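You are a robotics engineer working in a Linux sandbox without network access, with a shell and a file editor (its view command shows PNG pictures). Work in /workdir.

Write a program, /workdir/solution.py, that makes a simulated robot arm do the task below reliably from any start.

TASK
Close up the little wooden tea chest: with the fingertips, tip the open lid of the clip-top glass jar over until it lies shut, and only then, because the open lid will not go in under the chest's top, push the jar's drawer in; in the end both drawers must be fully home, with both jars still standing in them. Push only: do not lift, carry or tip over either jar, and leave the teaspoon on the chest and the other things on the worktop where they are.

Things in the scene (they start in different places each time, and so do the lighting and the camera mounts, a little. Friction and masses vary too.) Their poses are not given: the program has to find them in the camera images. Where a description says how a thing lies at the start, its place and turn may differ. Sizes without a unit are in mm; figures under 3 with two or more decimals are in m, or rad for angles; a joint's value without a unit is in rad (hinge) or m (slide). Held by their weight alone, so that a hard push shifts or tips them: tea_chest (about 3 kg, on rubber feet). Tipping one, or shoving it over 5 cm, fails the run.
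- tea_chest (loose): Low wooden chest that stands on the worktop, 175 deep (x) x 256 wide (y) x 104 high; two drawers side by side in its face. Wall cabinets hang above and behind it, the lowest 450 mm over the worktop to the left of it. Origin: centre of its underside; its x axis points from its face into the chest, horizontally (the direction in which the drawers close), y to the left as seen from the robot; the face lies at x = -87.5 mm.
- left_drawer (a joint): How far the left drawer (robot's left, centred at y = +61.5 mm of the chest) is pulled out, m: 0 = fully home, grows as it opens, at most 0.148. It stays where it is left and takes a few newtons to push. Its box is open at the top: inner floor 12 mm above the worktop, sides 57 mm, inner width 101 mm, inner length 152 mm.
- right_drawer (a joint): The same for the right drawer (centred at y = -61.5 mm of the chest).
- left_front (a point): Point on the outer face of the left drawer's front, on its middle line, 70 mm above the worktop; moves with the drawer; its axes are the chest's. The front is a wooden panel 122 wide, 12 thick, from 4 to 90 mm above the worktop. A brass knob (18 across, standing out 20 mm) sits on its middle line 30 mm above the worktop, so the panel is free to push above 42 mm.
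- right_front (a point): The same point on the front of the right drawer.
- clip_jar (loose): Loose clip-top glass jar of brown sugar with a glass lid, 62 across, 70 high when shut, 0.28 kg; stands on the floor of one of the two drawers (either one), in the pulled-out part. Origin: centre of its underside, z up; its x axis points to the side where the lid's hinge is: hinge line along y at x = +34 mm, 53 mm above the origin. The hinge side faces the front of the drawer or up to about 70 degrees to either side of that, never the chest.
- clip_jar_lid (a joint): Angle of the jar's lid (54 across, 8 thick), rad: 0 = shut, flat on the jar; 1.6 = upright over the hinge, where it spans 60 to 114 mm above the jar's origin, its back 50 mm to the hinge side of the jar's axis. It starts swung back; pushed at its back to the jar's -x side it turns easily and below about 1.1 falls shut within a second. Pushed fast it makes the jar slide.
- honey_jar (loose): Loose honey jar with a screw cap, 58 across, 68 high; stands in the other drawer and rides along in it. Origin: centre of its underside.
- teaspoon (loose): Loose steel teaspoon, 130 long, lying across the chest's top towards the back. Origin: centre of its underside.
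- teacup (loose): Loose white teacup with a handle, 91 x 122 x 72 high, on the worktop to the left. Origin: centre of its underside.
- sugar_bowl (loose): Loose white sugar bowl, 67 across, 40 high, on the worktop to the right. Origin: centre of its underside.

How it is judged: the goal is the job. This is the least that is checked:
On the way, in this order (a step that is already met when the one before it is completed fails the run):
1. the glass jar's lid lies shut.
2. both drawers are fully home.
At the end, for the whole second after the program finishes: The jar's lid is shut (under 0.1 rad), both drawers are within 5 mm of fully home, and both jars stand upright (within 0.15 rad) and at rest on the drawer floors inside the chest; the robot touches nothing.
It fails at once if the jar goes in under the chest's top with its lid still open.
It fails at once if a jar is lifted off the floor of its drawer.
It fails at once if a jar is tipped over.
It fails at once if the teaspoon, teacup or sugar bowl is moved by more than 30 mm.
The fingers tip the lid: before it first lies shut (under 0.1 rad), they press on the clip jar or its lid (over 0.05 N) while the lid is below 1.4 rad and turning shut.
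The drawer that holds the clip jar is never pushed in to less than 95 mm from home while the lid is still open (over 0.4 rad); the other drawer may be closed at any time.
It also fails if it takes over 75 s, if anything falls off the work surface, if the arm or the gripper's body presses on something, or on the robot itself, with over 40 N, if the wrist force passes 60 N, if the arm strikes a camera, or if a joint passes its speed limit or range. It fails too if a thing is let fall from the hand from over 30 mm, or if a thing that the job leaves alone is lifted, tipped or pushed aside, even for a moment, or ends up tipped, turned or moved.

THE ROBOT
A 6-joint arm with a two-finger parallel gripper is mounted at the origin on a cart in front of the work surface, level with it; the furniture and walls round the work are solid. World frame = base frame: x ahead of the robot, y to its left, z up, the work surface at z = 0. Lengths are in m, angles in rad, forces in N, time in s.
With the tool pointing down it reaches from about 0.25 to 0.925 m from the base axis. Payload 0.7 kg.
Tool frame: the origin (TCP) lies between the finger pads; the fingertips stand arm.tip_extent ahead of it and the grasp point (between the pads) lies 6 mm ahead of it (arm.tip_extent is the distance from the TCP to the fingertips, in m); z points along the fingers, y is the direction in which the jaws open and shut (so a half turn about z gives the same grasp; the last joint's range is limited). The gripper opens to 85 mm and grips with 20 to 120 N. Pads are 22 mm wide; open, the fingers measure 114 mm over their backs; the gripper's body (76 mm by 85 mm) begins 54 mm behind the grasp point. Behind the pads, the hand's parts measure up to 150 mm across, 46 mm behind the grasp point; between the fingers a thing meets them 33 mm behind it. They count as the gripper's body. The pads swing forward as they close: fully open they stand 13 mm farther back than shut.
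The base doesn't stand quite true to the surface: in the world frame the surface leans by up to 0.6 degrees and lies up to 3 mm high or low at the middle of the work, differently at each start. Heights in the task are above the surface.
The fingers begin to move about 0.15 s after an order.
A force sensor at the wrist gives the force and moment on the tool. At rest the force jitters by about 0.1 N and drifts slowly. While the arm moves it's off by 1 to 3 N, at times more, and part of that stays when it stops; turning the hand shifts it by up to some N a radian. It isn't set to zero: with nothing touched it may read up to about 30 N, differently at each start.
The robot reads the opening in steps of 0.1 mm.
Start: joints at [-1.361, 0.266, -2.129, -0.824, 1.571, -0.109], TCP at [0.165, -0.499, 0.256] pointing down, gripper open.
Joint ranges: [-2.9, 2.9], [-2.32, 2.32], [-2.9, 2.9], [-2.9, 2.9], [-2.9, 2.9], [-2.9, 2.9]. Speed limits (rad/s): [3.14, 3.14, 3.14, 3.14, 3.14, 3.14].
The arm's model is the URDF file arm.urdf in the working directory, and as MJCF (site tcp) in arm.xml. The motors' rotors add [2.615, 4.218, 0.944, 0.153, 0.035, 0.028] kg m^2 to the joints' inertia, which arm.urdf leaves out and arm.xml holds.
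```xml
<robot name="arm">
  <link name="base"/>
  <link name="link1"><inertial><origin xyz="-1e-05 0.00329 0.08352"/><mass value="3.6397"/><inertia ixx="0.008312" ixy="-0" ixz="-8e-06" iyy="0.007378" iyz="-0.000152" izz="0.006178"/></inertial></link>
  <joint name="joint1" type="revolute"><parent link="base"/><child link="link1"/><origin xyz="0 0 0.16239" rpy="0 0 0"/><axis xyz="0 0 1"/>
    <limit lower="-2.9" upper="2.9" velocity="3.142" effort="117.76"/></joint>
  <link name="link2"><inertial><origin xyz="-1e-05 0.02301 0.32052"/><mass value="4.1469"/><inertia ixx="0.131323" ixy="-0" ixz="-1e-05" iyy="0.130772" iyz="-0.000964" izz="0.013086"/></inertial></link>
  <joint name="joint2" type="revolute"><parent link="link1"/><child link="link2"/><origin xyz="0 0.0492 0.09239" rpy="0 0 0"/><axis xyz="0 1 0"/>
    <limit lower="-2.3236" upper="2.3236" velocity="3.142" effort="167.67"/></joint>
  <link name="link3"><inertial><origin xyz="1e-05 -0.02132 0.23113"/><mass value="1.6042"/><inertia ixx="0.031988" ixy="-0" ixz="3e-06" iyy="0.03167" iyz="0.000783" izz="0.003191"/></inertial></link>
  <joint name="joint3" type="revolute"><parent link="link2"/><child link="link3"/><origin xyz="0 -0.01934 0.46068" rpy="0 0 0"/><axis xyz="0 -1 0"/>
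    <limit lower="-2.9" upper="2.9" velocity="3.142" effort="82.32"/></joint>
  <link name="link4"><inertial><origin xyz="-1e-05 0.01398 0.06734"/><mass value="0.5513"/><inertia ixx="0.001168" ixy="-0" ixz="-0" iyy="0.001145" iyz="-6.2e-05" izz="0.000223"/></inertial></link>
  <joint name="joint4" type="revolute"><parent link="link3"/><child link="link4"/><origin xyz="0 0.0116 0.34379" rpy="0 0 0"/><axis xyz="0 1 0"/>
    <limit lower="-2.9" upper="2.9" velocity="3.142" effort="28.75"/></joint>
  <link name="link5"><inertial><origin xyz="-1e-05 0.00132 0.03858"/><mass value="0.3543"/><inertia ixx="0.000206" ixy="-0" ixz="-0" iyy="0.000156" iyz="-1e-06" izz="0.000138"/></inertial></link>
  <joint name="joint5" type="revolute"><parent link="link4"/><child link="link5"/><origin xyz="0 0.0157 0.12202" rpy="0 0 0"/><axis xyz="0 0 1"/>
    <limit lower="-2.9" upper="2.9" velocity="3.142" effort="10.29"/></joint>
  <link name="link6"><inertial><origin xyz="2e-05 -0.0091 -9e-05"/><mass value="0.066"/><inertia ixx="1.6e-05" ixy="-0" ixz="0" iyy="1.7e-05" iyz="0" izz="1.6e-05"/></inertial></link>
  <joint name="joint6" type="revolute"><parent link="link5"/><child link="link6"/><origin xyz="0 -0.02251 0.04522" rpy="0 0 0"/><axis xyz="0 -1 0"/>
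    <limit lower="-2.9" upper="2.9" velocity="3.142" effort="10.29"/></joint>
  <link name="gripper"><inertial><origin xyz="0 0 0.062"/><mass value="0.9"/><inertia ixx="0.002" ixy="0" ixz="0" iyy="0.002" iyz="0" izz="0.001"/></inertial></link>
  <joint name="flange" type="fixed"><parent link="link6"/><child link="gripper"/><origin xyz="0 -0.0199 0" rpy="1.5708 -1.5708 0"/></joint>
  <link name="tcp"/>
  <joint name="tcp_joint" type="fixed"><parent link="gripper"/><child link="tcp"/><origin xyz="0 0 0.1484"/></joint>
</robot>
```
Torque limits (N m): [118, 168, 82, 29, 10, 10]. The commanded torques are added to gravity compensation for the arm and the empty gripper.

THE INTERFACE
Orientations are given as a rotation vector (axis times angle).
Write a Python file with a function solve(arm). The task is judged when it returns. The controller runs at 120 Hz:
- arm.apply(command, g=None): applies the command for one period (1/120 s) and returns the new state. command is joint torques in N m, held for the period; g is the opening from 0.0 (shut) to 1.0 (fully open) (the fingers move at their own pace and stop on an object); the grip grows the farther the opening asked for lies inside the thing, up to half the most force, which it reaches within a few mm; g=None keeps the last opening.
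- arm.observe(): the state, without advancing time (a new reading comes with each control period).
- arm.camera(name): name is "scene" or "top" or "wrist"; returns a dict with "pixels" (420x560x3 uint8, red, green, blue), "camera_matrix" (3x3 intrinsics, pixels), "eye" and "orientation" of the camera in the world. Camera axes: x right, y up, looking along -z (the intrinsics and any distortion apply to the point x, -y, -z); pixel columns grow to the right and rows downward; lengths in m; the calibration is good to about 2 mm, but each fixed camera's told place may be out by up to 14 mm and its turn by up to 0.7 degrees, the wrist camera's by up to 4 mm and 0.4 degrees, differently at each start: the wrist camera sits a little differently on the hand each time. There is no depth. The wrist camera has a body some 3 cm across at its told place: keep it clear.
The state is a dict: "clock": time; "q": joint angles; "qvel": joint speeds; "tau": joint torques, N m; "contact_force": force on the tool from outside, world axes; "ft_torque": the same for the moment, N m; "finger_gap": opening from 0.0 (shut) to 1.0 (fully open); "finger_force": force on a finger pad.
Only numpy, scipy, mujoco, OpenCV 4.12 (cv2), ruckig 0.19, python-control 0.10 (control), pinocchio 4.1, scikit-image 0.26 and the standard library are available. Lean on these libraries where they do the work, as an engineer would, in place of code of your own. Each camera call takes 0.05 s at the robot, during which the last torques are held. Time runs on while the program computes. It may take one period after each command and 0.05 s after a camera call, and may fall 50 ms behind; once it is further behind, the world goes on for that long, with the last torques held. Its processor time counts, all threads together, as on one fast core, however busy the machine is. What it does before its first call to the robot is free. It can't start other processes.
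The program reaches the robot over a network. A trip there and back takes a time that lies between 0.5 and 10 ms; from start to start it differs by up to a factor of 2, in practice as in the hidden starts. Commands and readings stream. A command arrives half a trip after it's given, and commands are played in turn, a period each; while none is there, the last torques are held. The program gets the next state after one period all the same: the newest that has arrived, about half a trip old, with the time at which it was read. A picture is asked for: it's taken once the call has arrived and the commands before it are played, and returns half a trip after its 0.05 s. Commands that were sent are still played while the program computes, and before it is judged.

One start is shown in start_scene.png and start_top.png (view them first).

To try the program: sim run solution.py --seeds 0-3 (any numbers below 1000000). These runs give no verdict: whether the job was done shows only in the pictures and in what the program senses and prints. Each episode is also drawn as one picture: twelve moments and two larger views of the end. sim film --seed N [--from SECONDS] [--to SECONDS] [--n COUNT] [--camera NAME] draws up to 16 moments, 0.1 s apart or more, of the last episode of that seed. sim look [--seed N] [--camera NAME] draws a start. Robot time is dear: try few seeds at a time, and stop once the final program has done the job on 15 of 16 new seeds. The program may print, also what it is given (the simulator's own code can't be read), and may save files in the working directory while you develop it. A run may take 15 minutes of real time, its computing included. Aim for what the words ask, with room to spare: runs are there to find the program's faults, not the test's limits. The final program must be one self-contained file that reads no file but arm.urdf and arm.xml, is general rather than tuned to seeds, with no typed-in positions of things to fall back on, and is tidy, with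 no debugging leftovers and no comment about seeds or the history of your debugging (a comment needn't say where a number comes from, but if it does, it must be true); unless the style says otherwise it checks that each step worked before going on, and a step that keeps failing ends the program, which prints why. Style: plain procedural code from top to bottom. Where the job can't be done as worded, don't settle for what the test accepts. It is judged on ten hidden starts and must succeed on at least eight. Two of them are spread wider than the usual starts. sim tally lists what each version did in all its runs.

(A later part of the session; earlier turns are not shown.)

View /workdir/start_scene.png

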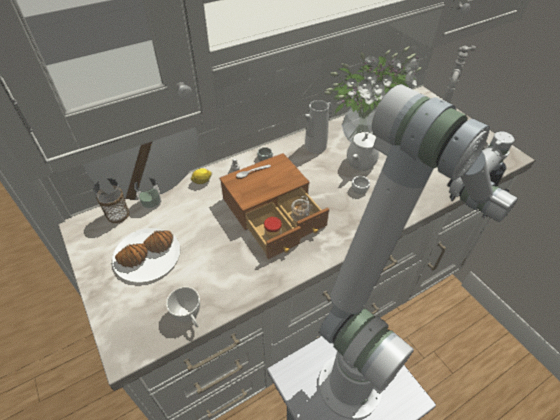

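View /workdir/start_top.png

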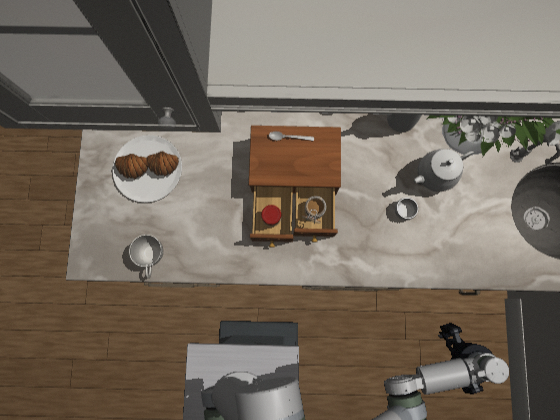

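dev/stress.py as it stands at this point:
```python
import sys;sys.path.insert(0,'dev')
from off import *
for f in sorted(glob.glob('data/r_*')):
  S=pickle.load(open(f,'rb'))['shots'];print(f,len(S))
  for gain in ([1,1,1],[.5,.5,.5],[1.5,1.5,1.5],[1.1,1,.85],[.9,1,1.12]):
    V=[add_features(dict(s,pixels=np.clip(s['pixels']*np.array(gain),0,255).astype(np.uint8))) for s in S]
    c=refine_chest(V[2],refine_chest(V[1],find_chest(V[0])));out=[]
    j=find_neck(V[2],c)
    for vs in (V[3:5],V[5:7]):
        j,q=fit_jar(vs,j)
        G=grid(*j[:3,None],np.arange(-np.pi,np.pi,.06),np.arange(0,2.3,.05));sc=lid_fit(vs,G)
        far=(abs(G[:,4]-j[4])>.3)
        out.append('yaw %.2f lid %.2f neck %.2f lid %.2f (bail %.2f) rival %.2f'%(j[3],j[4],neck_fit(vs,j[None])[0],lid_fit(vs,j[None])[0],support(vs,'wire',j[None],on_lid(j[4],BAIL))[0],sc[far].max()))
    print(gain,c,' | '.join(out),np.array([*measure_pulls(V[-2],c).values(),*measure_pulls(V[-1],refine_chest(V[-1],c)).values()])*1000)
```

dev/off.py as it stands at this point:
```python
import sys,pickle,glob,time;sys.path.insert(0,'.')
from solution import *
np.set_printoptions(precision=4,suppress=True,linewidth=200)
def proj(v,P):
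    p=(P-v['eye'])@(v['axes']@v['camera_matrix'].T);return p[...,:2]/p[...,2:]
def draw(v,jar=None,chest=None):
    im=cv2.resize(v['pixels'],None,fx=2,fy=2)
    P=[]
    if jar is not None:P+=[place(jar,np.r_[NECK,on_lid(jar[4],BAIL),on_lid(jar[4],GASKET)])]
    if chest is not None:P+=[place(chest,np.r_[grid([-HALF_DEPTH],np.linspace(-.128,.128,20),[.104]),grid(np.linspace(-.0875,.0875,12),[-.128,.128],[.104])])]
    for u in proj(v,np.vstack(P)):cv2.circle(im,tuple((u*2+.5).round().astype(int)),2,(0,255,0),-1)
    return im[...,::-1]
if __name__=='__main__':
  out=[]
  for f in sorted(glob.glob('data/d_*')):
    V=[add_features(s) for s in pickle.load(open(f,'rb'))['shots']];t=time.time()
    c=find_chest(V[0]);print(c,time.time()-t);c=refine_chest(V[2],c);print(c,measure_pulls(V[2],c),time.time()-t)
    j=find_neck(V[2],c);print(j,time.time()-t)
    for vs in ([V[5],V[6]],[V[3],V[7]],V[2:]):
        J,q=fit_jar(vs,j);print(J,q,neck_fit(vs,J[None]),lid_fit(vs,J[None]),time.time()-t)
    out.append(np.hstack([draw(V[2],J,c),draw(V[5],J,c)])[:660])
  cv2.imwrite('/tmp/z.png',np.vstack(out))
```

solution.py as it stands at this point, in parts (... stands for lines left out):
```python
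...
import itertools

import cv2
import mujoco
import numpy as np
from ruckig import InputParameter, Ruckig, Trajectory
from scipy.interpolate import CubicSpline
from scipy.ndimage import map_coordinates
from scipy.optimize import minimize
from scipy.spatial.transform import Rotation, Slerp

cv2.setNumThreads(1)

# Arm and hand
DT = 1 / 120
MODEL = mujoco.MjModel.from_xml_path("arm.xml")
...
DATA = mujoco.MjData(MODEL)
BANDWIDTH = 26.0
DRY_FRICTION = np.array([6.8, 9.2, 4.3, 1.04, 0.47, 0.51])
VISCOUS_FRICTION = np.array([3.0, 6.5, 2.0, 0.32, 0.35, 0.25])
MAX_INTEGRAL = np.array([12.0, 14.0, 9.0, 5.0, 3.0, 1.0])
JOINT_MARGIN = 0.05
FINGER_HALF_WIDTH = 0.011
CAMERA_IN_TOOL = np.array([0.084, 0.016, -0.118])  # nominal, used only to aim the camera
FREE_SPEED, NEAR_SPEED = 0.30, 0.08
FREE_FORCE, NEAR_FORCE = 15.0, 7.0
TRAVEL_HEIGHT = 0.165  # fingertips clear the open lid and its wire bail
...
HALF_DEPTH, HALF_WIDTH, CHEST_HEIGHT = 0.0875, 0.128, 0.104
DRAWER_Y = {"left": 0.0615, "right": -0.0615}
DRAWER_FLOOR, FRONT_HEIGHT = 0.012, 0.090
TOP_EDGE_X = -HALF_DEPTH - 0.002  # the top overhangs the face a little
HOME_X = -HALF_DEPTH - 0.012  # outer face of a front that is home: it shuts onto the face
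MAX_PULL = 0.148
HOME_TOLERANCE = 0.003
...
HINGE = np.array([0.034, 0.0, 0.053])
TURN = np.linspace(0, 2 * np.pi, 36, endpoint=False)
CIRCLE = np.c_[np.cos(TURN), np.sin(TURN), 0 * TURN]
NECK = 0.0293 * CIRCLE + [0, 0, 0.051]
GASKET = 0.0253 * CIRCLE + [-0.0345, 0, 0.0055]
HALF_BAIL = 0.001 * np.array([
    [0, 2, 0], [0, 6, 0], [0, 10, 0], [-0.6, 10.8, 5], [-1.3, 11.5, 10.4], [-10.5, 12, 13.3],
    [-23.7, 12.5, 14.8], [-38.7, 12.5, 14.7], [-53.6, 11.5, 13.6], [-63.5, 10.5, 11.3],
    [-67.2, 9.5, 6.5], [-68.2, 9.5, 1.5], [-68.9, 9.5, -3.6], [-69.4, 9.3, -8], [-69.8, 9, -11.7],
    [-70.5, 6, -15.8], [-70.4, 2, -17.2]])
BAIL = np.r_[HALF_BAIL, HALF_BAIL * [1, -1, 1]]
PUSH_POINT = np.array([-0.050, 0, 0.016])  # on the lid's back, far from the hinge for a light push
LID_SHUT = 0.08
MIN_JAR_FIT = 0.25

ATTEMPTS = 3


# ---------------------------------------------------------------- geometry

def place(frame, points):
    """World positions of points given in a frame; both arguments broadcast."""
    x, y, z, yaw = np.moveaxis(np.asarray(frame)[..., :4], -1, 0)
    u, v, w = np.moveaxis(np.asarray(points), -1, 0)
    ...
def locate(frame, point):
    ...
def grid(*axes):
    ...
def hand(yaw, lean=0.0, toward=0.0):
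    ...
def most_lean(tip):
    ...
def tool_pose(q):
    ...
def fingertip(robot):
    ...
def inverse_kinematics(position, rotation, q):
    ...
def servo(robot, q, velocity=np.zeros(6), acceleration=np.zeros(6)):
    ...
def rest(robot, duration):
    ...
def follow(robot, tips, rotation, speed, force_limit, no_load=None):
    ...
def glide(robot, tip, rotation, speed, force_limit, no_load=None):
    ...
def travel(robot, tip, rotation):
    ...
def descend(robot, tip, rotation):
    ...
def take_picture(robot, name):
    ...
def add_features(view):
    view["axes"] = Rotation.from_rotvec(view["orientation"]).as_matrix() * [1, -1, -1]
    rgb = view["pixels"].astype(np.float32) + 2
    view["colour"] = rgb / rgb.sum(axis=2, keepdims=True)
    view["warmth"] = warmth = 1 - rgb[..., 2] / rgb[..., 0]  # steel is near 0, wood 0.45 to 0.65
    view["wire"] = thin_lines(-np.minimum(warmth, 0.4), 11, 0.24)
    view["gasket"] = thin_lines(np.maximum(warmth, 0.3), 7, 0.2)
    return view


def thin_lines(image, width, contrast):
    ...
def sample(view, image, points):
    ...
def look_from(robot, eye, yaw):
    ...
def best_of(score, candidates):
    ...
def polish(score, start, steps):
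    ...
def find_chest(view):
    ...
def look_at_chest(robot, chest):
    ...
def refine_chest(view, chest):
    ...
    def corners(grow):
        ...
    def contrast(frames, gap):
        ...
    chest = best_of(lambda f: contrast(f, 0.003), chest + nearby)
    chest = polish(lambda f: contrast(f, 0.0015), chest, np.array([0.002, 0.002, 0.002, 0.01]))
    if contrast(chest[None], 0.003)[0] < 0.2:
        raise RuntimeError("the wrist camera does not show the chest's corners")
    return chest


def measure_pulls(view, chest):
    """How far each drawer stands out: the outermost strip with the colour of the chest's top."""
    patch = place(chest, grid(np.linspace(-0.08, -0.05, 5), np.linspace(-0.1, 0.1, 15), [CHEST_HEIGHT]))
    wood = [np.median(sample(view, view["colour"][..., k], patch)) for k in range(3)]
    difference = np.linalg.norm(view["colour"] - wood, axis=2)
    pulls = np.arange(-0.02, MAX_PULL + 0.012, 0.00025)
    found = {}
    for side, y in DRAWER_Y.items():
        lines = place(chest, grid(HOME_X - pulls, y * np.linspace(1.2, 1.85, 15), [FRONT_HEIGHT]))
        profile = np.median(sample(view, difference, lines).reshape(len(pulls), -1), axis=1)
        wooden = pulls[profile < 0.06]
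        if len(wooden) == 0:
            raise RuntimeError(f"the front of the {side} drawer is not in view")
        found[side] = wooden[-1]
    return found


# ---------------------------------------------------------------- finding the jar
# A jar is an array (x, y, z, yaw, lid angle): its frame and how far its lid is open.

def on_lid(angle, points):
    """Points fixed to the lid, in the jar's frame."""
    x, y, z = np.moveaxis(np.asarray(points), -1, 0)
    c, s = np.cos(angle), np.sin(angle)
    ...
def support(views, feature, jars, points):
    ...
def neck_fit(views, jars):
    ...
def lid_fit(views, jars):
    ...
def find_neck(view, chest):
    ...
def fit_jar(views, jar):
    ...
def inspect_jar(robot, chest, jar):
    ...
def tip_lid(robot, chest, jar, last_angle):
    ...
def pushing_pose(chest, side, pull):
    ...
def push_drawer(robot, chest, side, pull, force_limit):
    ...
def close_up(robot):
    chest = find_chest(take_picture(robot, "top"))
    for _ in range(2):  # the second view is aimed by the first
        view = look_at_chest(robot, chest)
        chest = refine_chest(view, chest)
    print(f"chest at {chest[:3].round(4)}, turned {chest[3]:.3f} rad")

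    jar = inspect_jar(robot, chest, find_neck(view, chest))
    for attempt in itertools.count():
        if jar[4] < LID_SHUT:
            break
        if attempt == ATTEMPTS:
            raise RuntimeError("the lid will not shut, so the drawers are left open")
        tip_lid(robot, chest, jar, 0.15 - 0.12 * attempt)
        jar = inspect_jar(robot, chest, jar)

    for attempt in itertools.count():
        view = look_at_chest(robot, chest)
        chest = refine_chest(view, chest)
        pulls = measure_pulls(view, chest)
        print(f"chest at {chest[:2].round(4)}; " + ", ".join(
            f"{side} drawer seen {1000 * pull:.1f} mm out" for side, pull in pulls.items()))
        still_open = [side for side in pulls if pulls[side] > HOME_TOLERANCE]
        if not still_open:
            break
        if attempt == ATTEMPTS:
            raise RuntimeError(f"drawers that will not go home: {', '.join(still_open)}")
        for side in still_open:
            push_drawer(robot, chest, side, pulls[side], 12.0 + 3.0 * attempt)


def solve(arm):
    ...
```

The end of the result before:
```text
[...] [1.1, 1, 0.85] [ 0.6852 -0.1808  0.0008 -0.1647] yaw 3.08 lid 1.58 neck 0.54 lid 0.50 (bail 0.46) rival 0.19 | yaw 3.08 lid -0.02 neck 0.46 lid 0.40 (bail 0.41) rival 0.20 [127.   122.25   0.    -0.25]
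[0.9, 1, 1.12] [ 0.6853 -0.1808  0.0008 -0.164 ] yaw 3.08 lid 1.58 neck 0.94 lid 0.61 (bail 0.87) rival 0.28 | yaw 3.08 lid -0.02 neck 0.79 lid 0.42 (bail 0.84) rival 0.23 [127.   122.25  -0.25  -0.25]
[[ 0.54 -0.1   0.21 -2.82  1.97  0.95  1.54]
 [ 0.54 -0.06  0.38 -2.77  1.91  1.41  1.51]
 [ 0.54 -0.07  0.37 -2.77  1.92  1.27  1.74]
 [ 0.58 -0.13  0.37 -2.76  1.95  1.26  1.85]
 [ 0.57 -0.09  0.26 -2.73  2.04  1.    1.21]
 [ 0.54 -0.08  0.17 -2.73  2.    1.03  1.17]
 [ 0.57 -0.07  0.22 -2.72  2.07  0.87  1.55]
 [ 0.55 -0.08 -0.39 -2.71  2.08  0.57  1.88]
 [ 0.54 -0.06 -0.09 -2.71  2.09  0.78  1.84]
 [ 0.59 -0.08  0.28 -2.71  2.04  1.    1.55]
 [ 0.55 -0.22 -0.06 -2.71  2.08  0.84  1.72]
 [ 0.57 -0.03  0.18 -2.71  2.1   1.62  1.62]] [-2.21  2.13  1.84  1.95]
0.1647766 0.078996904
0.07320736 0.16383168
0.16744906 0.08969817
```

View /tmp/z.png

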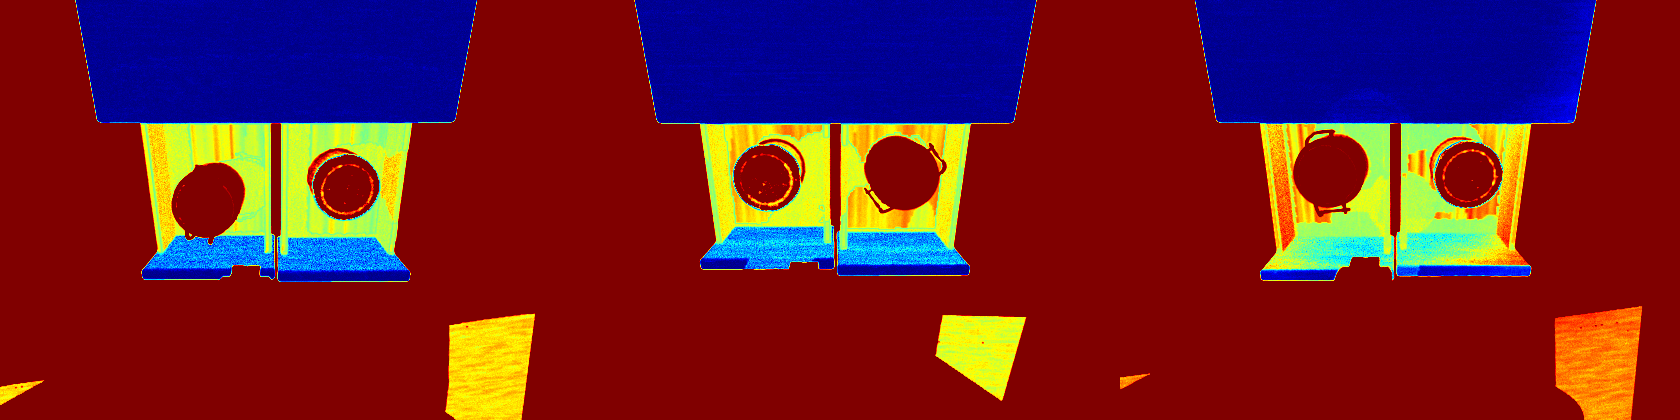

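```bash
cd /workdir; python - <<'E'
s=open('solution.py').read()
def rep(a,b,n=1):
    global s
    assert s.count(a)==n,(a,s.count(a))
    s=s.replace(a,b)
def between(a,b,new):
    global s
    i=s.index(a);j=s.index(b,i);s=s[:i]+new+s[j:]
between("def measure_pulls","# ---------------------------------------------------------------- finding the jar",'''def measure_pulls(view, chest):
    """How far each drawer stands out: to the first edge where wood gives way to worktop.

    A front that shows no such edge hangs over the floor and is taken to be fully out.
    """
    pulls = np.arange(-0.006, MAX_PULL + 0.006, 0.00025)
    beside_knob = np.r_[np.linspace(0.012, 0.034, 8), np.linspace(0.068, 0.112, 16)]
    found = {}
    for side, y in DRAWER_Y.items():
        lines = grid(HOME_X - pulls, np.sign(y) * beside_knob, [FRONT_HEIGHT])
        warmth = [sample(view, view["warmth"], place(chest, lines + [dx, 0, 0])) for dx in (0.0015, -0.0015)]
        inner, outer = np.percentile(np.reshape(warmth, (2, len(pulls), -1)), 80, axis=2)  # past the jars
        edges, _ = find_peaks(gaussian_filter1d(inner - outer, 4), height=0.22)
        found[side] = pulls[edges[0]] if len(edges) else MAX_PULL
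    return found


''')
rep("from scipy.ndimage import map_coordinates","from scipy.ndimage import gaussian_filter1d, map_coordinates")
rep("from scipy.spatial","from scipy.signal import find_peaks\nfrom scipy.spatial")
rep('''    view["colour"] = rgb / rgb.sum(axis=2, keepdims=True)\n''','')
rep("ATTEMPTS = 3\n","ATTEMPTS = 3\nLAST_PUSH_TIME = 60.0  # a push begun later would overrun the 75 s allowed\n")
rep("""        for side in still_open:
""","""        for side in still_open:
            if robot["state"]["clock"] > LAST_PUSH_TIME:
                raise RuntimeError(f"no time is left to push the {side} drawer")
""")
open('solution.py','w').write(s)
E
python dev/stress.py | awk '{print $1,$2,$3,$(NF-4),$(NF-3),$(NF-2),$(NF-1),$NF}'; cat solution.py dev/rec_tail.py > dev/rec.py; sim run dev/rec.py --seeds 22-24;  sim run dev/rec.py --seeds 20; sim run dev/rec.py --seeds 10
```

```text
seed 22: ran (37.83 s, 0.61 s of it while the program computed)
  peaks (forces smoothed over 0.04 s; joint_speed as a share of its limit): {'wrist_N': 14.0, 'joint_speed': 0.28}
  printed:
    chest at [ 5.823e-01 -2.800e-01 -1.000e-04], turned 0.064 rad
    jar at [ 0.4445 -0.2244  0.0099], hinge toward -2.95, lid at 1.68 rad (fit 0.69)
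    jar at [ 0.4444 -0.2244  0.0113], hinge toward -2.94, lid at -0.02 rad (fit 0.37)
    chest at [ 0.5825 -0.28  ]; left drawer seen 124.5 mm out, right drawer seen 148.0 mm out
    left drawer felt to stop -2.4 mm from home
    right drawer felt to stop -2.2 mm from home
    chest at [ 0.5825 -0.28  ]; left drawer seen 0.3 mm out, right drawer seen 0.3 mm out
    done: the lid is shut and both drawers are home
    data/r_306392.pkl
seed 23: ran (37.58 s, 0.57 s of it while the program computed)
  peaks (forces smoothed over 0.04 s; joint_speed as a share of its limit): {'wrist_N': 13.32, 'joint_speed': 0.48}
  printed:
    chest at [ 0.6865 -0.1898  0.0082], turned -0.159 rad
    jar at [ 0.5411 -0.2299  0.0182], hinge toward 2.91, lid at 1.59 rad (fit 0.71)
    jar at [ 0.5411 -0.2299  0.0205], hinge toward 2.91, lid at -0.04 rad (fit 0.39)
    chest at [ 0.6866 -0.1898]; left drawer seen 127.3 mm out, right drawer seen 131.8 mm out
    left drawer felt to stop -2.2 mm from home
    right drawer felt to stop -2.7 mm from home
    chest at [ 0.6864 -0.1898]; left drawer seen 0.0 mm out, right drawer seen 0.0 mm out
    done: the lid is shut and both drawers are home
    data/r_280869.pkl
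seed 24: ran (37.13 s, 0.56 s of it while the program computed)
  peaks (forces smoothed over 0.04 s; joint_speed as a share of its limit): {'wrist_N': 14.05, 'joint_speed': 0.29}
  printed:
    chest at [ 6.157e-01 -2.488e-01 -1.000e-04], turned 0.005 rad
    jar at [ 0.4688 -0.3142  0.0089], hinge toward 3.09, lid at 1.65 rad (fit 0.70)
    jar at [ 0.4688 -0.3141  0.0105], hinge toward 3.09, lid at -0.02 rad (fit 0.39)
    chest at [ 0.6158 -0.2489]; left drawer seen 125.5 mm out, right drawer seen 124.8 mm out
    left drawer felt to stop 1.6 mm from home
    right drawer felt to stop 1.9 mm from home
    chest at [ 0.6157 -0.2489]; left drawer seen 0.0 mm out, right drawer seen 0.0 mm out
    done: the lid is shut and both drawers are home
    data/r_289795.pkl
seed 22 drawn, picture: /workdir/pics/film_10_22.png
seed 23 drawn, picture: /workdir/pics/film_10_23.png
seed 24 drawn, picture: /workdir/pics/film_10_24.png
3 run
seed 20: ran (37.88 s, 0.53 s of it while the program computed)
  peaks (forces smoothed over 0.04 s; joint_speed as a share of its limit): {'wrist_N': 14.49, 'joint_speed': 0.48}
  printed:
    chest at [ 0.6504 -0.2147  0.0046], turned 0.009 rad
    jar at [ 0.4847 -0.1521  0.0139], hinge toward 0.66, lid at 1.68 rad (fit 0.66)
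    jar at [ 0.4846 -0.1522  0.0165], hinge toward 0.65, lid at -0.03 rad (fit 0.42)
    chest at [ 0.6505 -0.2148]; left drawer seen 122.3 mm out, right drawer seen 116.0 mm out
    left drawer felt to stop -1.7 mm from home
    right drawer felt to stop -1.8 mm from home
    chest at [ 0.6508 -0.2148]; left drawer seen 0.5 mm out, right drawer seen 0.3 mm out
    done: the lid is shut and both drawers are home
    data/r_301951.pkl
seed 20 drawn, picture: /workdir/pics/film_11_20.png
1 run
seed 10: ran (38.58 s, 0.53 s of it while the program computed)
  peaks (forces smoothed over 0.04 s; joint_speed as a share of its limit): {'wrist_N': 14.98, 'joint_speed': 0.49}
  printed:
    chest at [ 6.356e-01 -2.837e-01  5.000e-04], turned -0.139 rad
    jar at [ 0.4937 -0.3278  0.0105], hinge toward -2.19, lid at 1.71 rad (fit 0.62)
    jar at [ 0.4936 -0.3276  0.0128], hinge toward -2.20, lid at -0.02 rad (fit 0.36)
    chest at [ 0.6356 -0.2837]; left drawer seen 126.0 mm out, right drawer seen 117.8 mm out
    left drawer felt to stop -3.7 mm from home
    right drawer felt to stop -3.6 mm from home
    chest at [ 0.6357 -0.2836]; left drawer seen 0.3 mm out, right drawer seen 0.3 mm out
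    done: the lid is shut and both drawers are home
    data/r_302817.pkl
seed 10 drawn, picture: /workdir/pics/film_12_10.png
1 run
awk: cmd. line:1: (FILENAME=- FNR=1) fatal: attempt to access field -2
```

```bash
cd /workdir; python dev/stress.py > /tmp/st; python - <<'E'
import re
for l in open('/tmp/st'):
    if l[0]=='[':print(l[:l.index(']')+1].ljust(16),l[l.index('yaw'):].strip())
    else:print(l.strip())
E
python - <<'E'
import sys;sys.path.insert(0,'dev')
from off import *
rows=[]
for n in (306392,280869,289795,301951,302817):
    d=pickle.load(open(f'data/r_{n}.pkl','rb'));S=d['shots'];print(d['log'][:,3].min())
    rows.append(np.hstack([S[i]['pixels'][:340,:,::-1] for i in (2,5,7,8)]))
cv2.imwrite('/tmp/z.png',cv2.resize(np.vstack(rows),None,fx=.85,fy=.85,interpolation=cv2.INTER_AREA))
E
sim film --seed 20 --from 7.5 --to 13 --n 12 --camera scene
```

View /tmp/z.png

```text
data/r_280869.pkl 9
[1, 1, 1]        yaw 2.91 lid 1.59 neck 0.82 lid 0.71 (bail 0.79) rival 0.27 | yaw 2.91 lid -0.04 neck 0.64 lid 0.39 (bail 0.78) rival 0.23 [127.25 131.5    0.     0.  ]
[0.5, 0.5, 0.5]  yaw 2.90 lid 1.59 neck 0.82 lid 0.71 (bail 0.79) rival 0.27 | yaw 2.91 lid -0.04 neck 0.64 lid 0.39 (bail 0.78) rival 0.23 [127.25 131.5    0.     0.25]
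[1.5, 1.5, 1.5]  yaw 2.91 lid 1.59 neck 0.87 lid 0.73 (bail 0.81) rival 0.29 | yaw 2.91 lid -0.03 neck 0.62 lid 0.39 (bail 0.77) rival 0.24 [127.25 131.75   0.     0.  ]
[1.1, 1, 0.85]   yaw 2.91 lid 1.59 neck 0.37 lid 0.48 (bail 0.36) rival 0.16 | yaw 2.91 lid -0.01 neck 0.31 lid 0.37 (bail 0.34) rival 0.17 [127.25 131.5    0.     0.  ]
[0.9, 1, 1.12]   yaw 2.91 lid 1.59 neck 0.89 lid 0.70 (bail 0.86) rival 0.28 | yaw 2.91 lid -0.03 neck 0.74 lid 0.42 (bail 0.85) rival 0.23 [127.25 131.5    0.     0.  ]
data/r_289795.pkl 9
[1, 1, 1]        yaw 3.09 lid 1.65 neck 0.92 lid 0.70 (bail 0.78) rival 0.28 | yaw 3.09 lid -0.02 neck 0.69 lid 0.39 (bail 0.78) rival 0.24 [125.25 124.75   0.25   0.25]
[0.5, 0.5, 0.5]  yaw 3.09 lid 1.65 neck 0.92 lid 0.70 (bail 0.79) rival 0.28 | yaw 3.09 lid -0.02 neck 0.69 lid 0.39 (bail 0.78) rival 0.24 [125.25 124.75   0.25   0.25]
[1.5, 1.5, 1.5]  yaw 3.09 lid 1.65 neck 0.87 lid 0.71 (bail 0.79) rival 0.28 | yaw 3.09 lid -0.03 neck 0.78 lid 0.37 (bail 0.75) rival 0.23 [125.25 124.75   0.25   0.25]
[1.1, 1, 0.85]   yaw 3.09 lid 1.64 neck 0.58 lid 0.56 (bail 0.49) rival 0.19 | yaw 3.09 lid -0.01 neck 0.49 lid 0.40 (bail 0.46) rival 0.21 [125.25 124.75   0.25   0.25]
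[0.9, 1, 1.12]   yaw 3.09 lid 1.65 neck 0.95 lid 0.67 (bail 0.84) rival 0.28 | yaw 3.09 lid -0.02 neck 0.76 lid 0.42 (bail 0.83) rival 0.23 [125.25 124.75   0.25   0.25]
data/r_290099.pkl 9
[1, 1, 1]        yaw -0.38 lid 1.64 neck 0.89 lid 0.68 (bail 0.84) rival 0.24 | yaw -0.38 lid -0.02 neck 0.69 lid 0.37 (bail 0.73) rival 0.17 [126.5  128.75   0.25   0.  ]
[0.5, 0.5, 0.5]  yaw -0.38 lid 1.64 neck 0.89 lid 0.68 (bail 0.84) rival 0.25 | yaw -0.38 lid -0.02 neck 0.69 lid 0.37 (bail 0.73) rival 0.17 [126.5  129.     0.25   0.  ]
[1.5, 1.5, 1.5]  yaw -0.38 lid 1.64 neck 0.89 lid 0.72 (bail 0.82) rival 0.26 | yaw -0.38 lid -0.01 neck 0.72 lid 0.38 (bail 0.75) rival 0.17 [126.5  129.     0.25   0.  ]
[1.1, 1, 0.85]   yaw -0.38 lid 1.64 neck 0.51 lid 0.48 (bail 0.47) rival 0.15 | yaw -0.38 lid -0.02 neck 0.43 lid 0.38 (bail 0.39) rival 0.15 [126.5  129.     0.25   0.  ]
[0.9, 1, 1.12]   yaw -0.38 lid 1.64 neck 0.93 lid 0.65 (bail 0.88) rival 0.27 | yaw -0.38 lid -0.02 neck 0.78 lid 0.40 (bail 0.81) rival 0.18 [126.5  128.75   0.25   0.  ]
data/r_293006.pkl 9
[1, 1, 1]        yaw 2.26 lid 1.72 neck 0.87 lid 0.72 (bail 0.83) rival 0.28 | yaw 2.25 lid -0.01 neck 0.55 lid 0.35 (bail 0.70) rival 0.23 [116.   122.25   0.25   0.25]
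[0.5, 0.5, 0.5]  yaw 2.26 lid 1.72 neck 0.87 lid 0.71 (bail 0.83) rival 0.28 | yaw 2.25 lid -0.01 neck 0.55 lid 0.35 (bail 0.70) rival 0.23 [115.75 122.25   0.25   0.25]
[1.5, 1.5, 1.5]  yaw 2.26 lid 1.72 neck 0.80 lid 0.74 (bail 0.82) rival 0.28 | yaw 2.25 lid -0.03 neck 0.74 lid 0.34 (bail 0.69) rival 0.26 [115.75 122.    -0.25  -0.25]
[1.1, 1, 0.85]   yaw 2.26 lid 1.72 neck 0.51 lid 0.54 (bail 0.45) rival 0.17 | yaw 2.25 lid -0.01 neck 0.42 lid 0.35 (bail 0.40) rival 0.19 [115.75 122.25   0.25   0.25]
[0.9, 1, 1.12]   yaw 2.26 lid 1.72 neck 0.93 lid 0.66 (bail 0.88) rival 0.30 | yaw 2.25 lid -0.01 neck 0.68 lid 0.38 (bail 0.76) rival 0.26 [115.75 122.25   0.25   0.  ]
data/r_301951.pkl 9
[1, 1, 1]        yaw 0.66 lid 1.68 neck 0.86 lid 0.66 (bail 0.71) rival 0.27 | yaw 0.65 lid -0.03 neck 0.72 lid 0.42 (bail 0.83) rival 0.19 [122.   115.75   0.25   0.25]
[0.5, 0.5, 0.5]  yaw 0.66 lid 1.68 neck 0.86 lid 0.66 (bail 0.71) rival 0.27 | yaw 0.65 lid -0.03 neck 0.72 lid 0.42 (bail 0.83) rival 0.20 [122.   115.75   0.5    0.25]
[1.5, 1.5, 1.5]  yaw 0.66 lid 1.68 neck 0.88 lid 0.66 (bail 0.72) rival 0.30 | yaw 0.65 lid -0.02 neck 0.67 lid 0.41 (bail 0.82) rival 0.20 [122.   115.75   0.5    0.25]
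[1.1, 1, 0.85]   yaw 0.66 lid 1.68 neck 0.50 lid 0.52 (bail 0.42) rival 0.18 | yaw 0.65 lid -0.02 neck 0.43 lid 0.44 (bail 0.47) rival 0.17 [122.   115.75   0.25   0.25]
[0.9, 1, 1.12]   yaw 0.66 lid 1.68 neck 0.91 lid 0.62 (bail 0.78) rival 0.27 | yaw 0.65 lid -0.03 neck 0.81 lid 0.44 (bail 0.88) rival 0.21 [122.   115.75   0.25   0.25]
data/r_302817.pkl 9
[1, 1, 1]        yaw -2.19 lid 1.71 neck 0.89 lid 0.62 (bail 0.64) rival 0.28 | yaw -2.20 lid -0.02 neck 0.67 lid 0.36 (bail 0.71) rival 0.24 [126.   117.75   0.25   0.5 ]
[0.5, 0.5, 0.5]  yaw -2.19 lid 1.71 neck 0.89 lid 0.62 (bail 0.65) rival 0.28 | yaw -2.20 lid -0.02 neck 0.68 lid 0.36 (bail 0.71) rival 0.24 [126.   117.75   0.25   0.25]
[1.5, 1.5, 1.5]  yaw -2.19 lid 1.72 neck 0.91 lid 0.64 (bail 0.65) rival 0.28 | yaw -2.20 lid -0.02 neck 0.74 lid 0.37 (bail 0.73) rival 0.25 [125.75 117.75   0.25   0.5 ]
[1.1, 1, 0.85]   yaw -2.19 lid 1.71 neck 0.41 lid 0.45 (bail 0.30) rival 0.14 | yaw -2.20 lid -0.01 neck 0.31 lid 0.38 (bail 0.35) rival 0.19 [126.   117.75   0.25   0.5 ]
[0.9, 1, 1.12]   yaw -2.19 lid 1.71 neck 0.94 lid 0.61 (bail 0.71) rival 0.32 | yaw -2.20 lid -0.02 neck 0.75 lid 0.40 (bail 0.80) rival 0.28 [126.   117.75   0.25   0.25]
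data/r_306392.pkl 9
[1, 1, 1]        yaw -2.95 lid 1.68 neck 0.92 lid 0.69 (bail 0.78) rival 0.27 | yaw -2.94 lid -0.02 neck 0.60 lid 0.37 (bail 0.73) rival 0.22 [124.25 148.     0.25   0.25]
[0.5, 0.5, 0.5]  yaw -2.95 lid 1.68 neck 0.92 lid 0.69 (bail 0.78) rival 0.27 | yaw -2.94 lid -0.02 neck 0.60 lid 0.37 (bail 0.73) rival 0.23 [124.25 148.     0.25   0.25]
[1.5, 1.5, 1.5]  yaw -2.95 lid 1.68 neck 0.91 lid 0.71 (bail 0.78) rival 0.29 | yaw -2.95 lid -0.04 neck 0.72 lid 0.34 (bail 0.69) rival 0.21 [124.   148.     0.25   0.25]
[1.1, 1, 0.85]   yaw -2.95 lid 1.68 neck 0.57 lid 0.52 (bail 0.42) rival 0.17 | yaw -2.94 lid -0.01 neck 0.46 lid 0.34 (bail 0.37) rival 0.19 [124.25 148.     0.25   0.25]
[0.9, 1, 1.12]   yaw -2.95 lid 1.68 neck 0.94 lid 0.63 (bail 0.83) rival 0.26 | yaw -2.95 lid -0.02 neck 0.71 lid 0.40 (bail 0.79) rival 0.22 [124.25 134.25   0.25   0.25]
data/r_311140.pkl 9
[1, 1, 1]        yaw 3.08 lid 1.58 neck 0.91 lid 0.69 (bail 0.83) rival 0.29 | yaw 3.08 lid -0.02 neck 0.73 lid 0.38 (bail 0.77) rival 0.23 [127.5  123.     0.25   0.5 ]
[0.5, 0.5, 0.5]  yaw 3.08 lid 1.58 neck 0.91 lid 0.69 (bail 0.84) rival 0.29 | yaw 3.08 lid -0.02 neck 0.73 lid 0.38 (bail 0.77) rival 0.23 [127.5  123.     0.25   0.5 ]
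[1.5, 1.5, 1.5]  yaw 3.08 lid 1.58 neck 0.91 lid 0.72 (bail 0.83) rival 0.30 | yaw 3.08 lid -0.03 neck 0.80 lid 0.38 (bail 0.77) rival 0.22 [127.5  122.75   0.25   0.25]
[1.1, 1, 0.85]   yaw 3.08 lid 1.58 neck 0.54 lid 0.50 (bail 0.46) rival 0.19 | yaw 3.08 lid -0.02 neck 0.46 lid 0.40 (bail 0.41) rival 0.20 [127.5  123.     0.25   0.25]
[0.9, 1, 1.12]   yaw 3.08 lid 1.58 neck 0.94 lid 0.61 (bail 0.87) rival 0.28 | yaw 3.08 lid -0.02 neck 0.79 lid 0.42 (bail 0.84) rival 0.23 [127.5  123.     0.25   0.25]
-2.6589707843920234
-2.62153548060205
-2.6589676257249737
-2.6406336964665513
-2.636816486195579
picture: /workdir/pics/part_4_20.png
```

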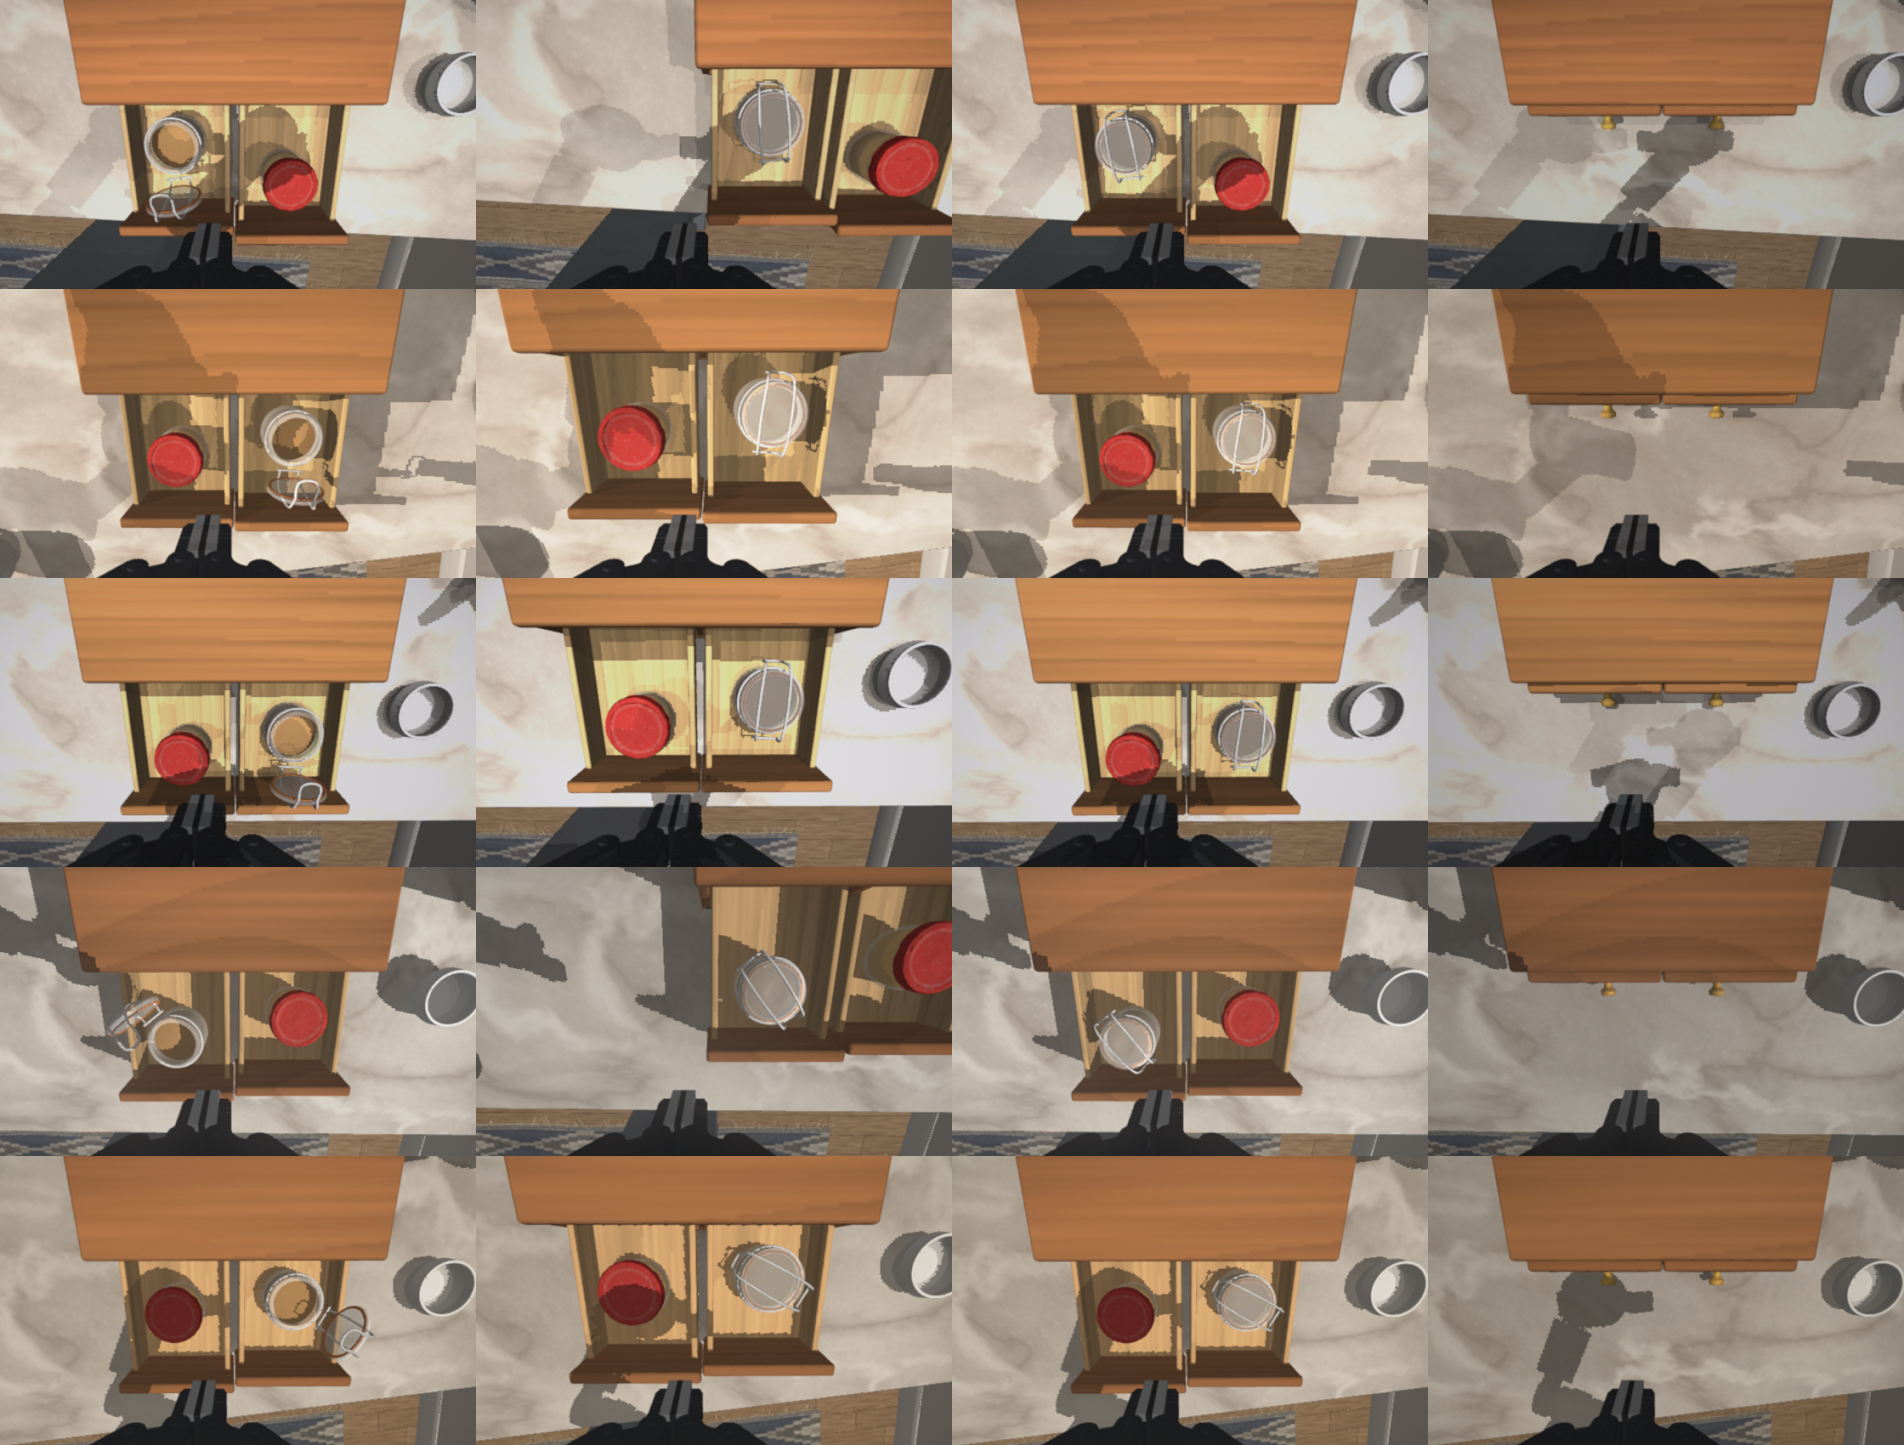

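```bash
cd /workdir; python - <<'E'
import sys;sys.path.insert(0,'dev')
from off import *
for f in sorted(glob.glob('data/r_*')):
    d=pickle.load(open(f,'rb'));V=[add_features(s) for s in d['shots']];L=d['log']
    c=refine_chest(V[2],refine_chest(V[1],find_chest(V[0])));j=find_neck(V[2],c);o=''
    for vs in (V[3:5],V[5:7]):
        j,q=fit_jar(vs,j);G=np.r_[j[None],grid(*j[:3,None],np.arange(-np.pi,np.pi,.06),np.arange(0,2.3,.05))]
        b=support(vs,'wire',G,on_lid(G[:,4:],BAIL));g=support(vs,'gasket',G,on_lid(G[:,4:],GASKET));far=abs(G[:,4]-j[4])>.3
        for w in (.5,.7,.85):s=w*b+(1-w)*g;o+=' %.2f/%.2f'%(s[0],s[far].max())
        o+=' |'
    n=np.searchsorted(L[:,0],V[7 ]['t']);F=L[:n,19:22]-L[:10,19:22].mean(0);from scipy.signal import lfilter
    print(o,'max free load %.1f'%np.linalg.norm(lfilter([.4],[1,-.6],F,axis=0),axis=1).max())
E
```

```text
 0.71/0.27 0.74/0.34 0.76/0.39 | 0.39/0.23 0.55/0.28 0.66/0.33 | max free load 2.6
 0.70/0.28 0.73/0.36 0.76/0.42 | 0.39/0.24 0.55/0.30 0.66/0.35 | max free load 2.7
 0.68/0.24 0.74/0.32 0.79/0.38 | 0.37/0.17 0.51/0.22 0.62/0.26 | max free load 2.3
 0.72/0.28 0.76/0.35 0.80/0.40 | 0.35/0.23 0.49/0.32 0.59/0.39 | max free load 2.6
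 0.66/0.27 0.68/0.36 0.70/0.42 | 0.42/0.19 0.58/0.26 0.71/0.32 | max free load 2.7
 0.62/0.28 0.63/0.36 0.64/0.41 | 0.36/0.24 0.50/0.34 0.60/0.41 | max free load 2.2
 0.69/0.27 0.73/0.35 0.75/0.41 | 0.37/0.22 0.51/0.28 0.62/0.34 | max free load 2.5
 0.69/0.29 0.75/0.37 0.79/0.43 | 0.38/0.23 0.54/0.29 0.65/0.35 | max free load 2.6
```

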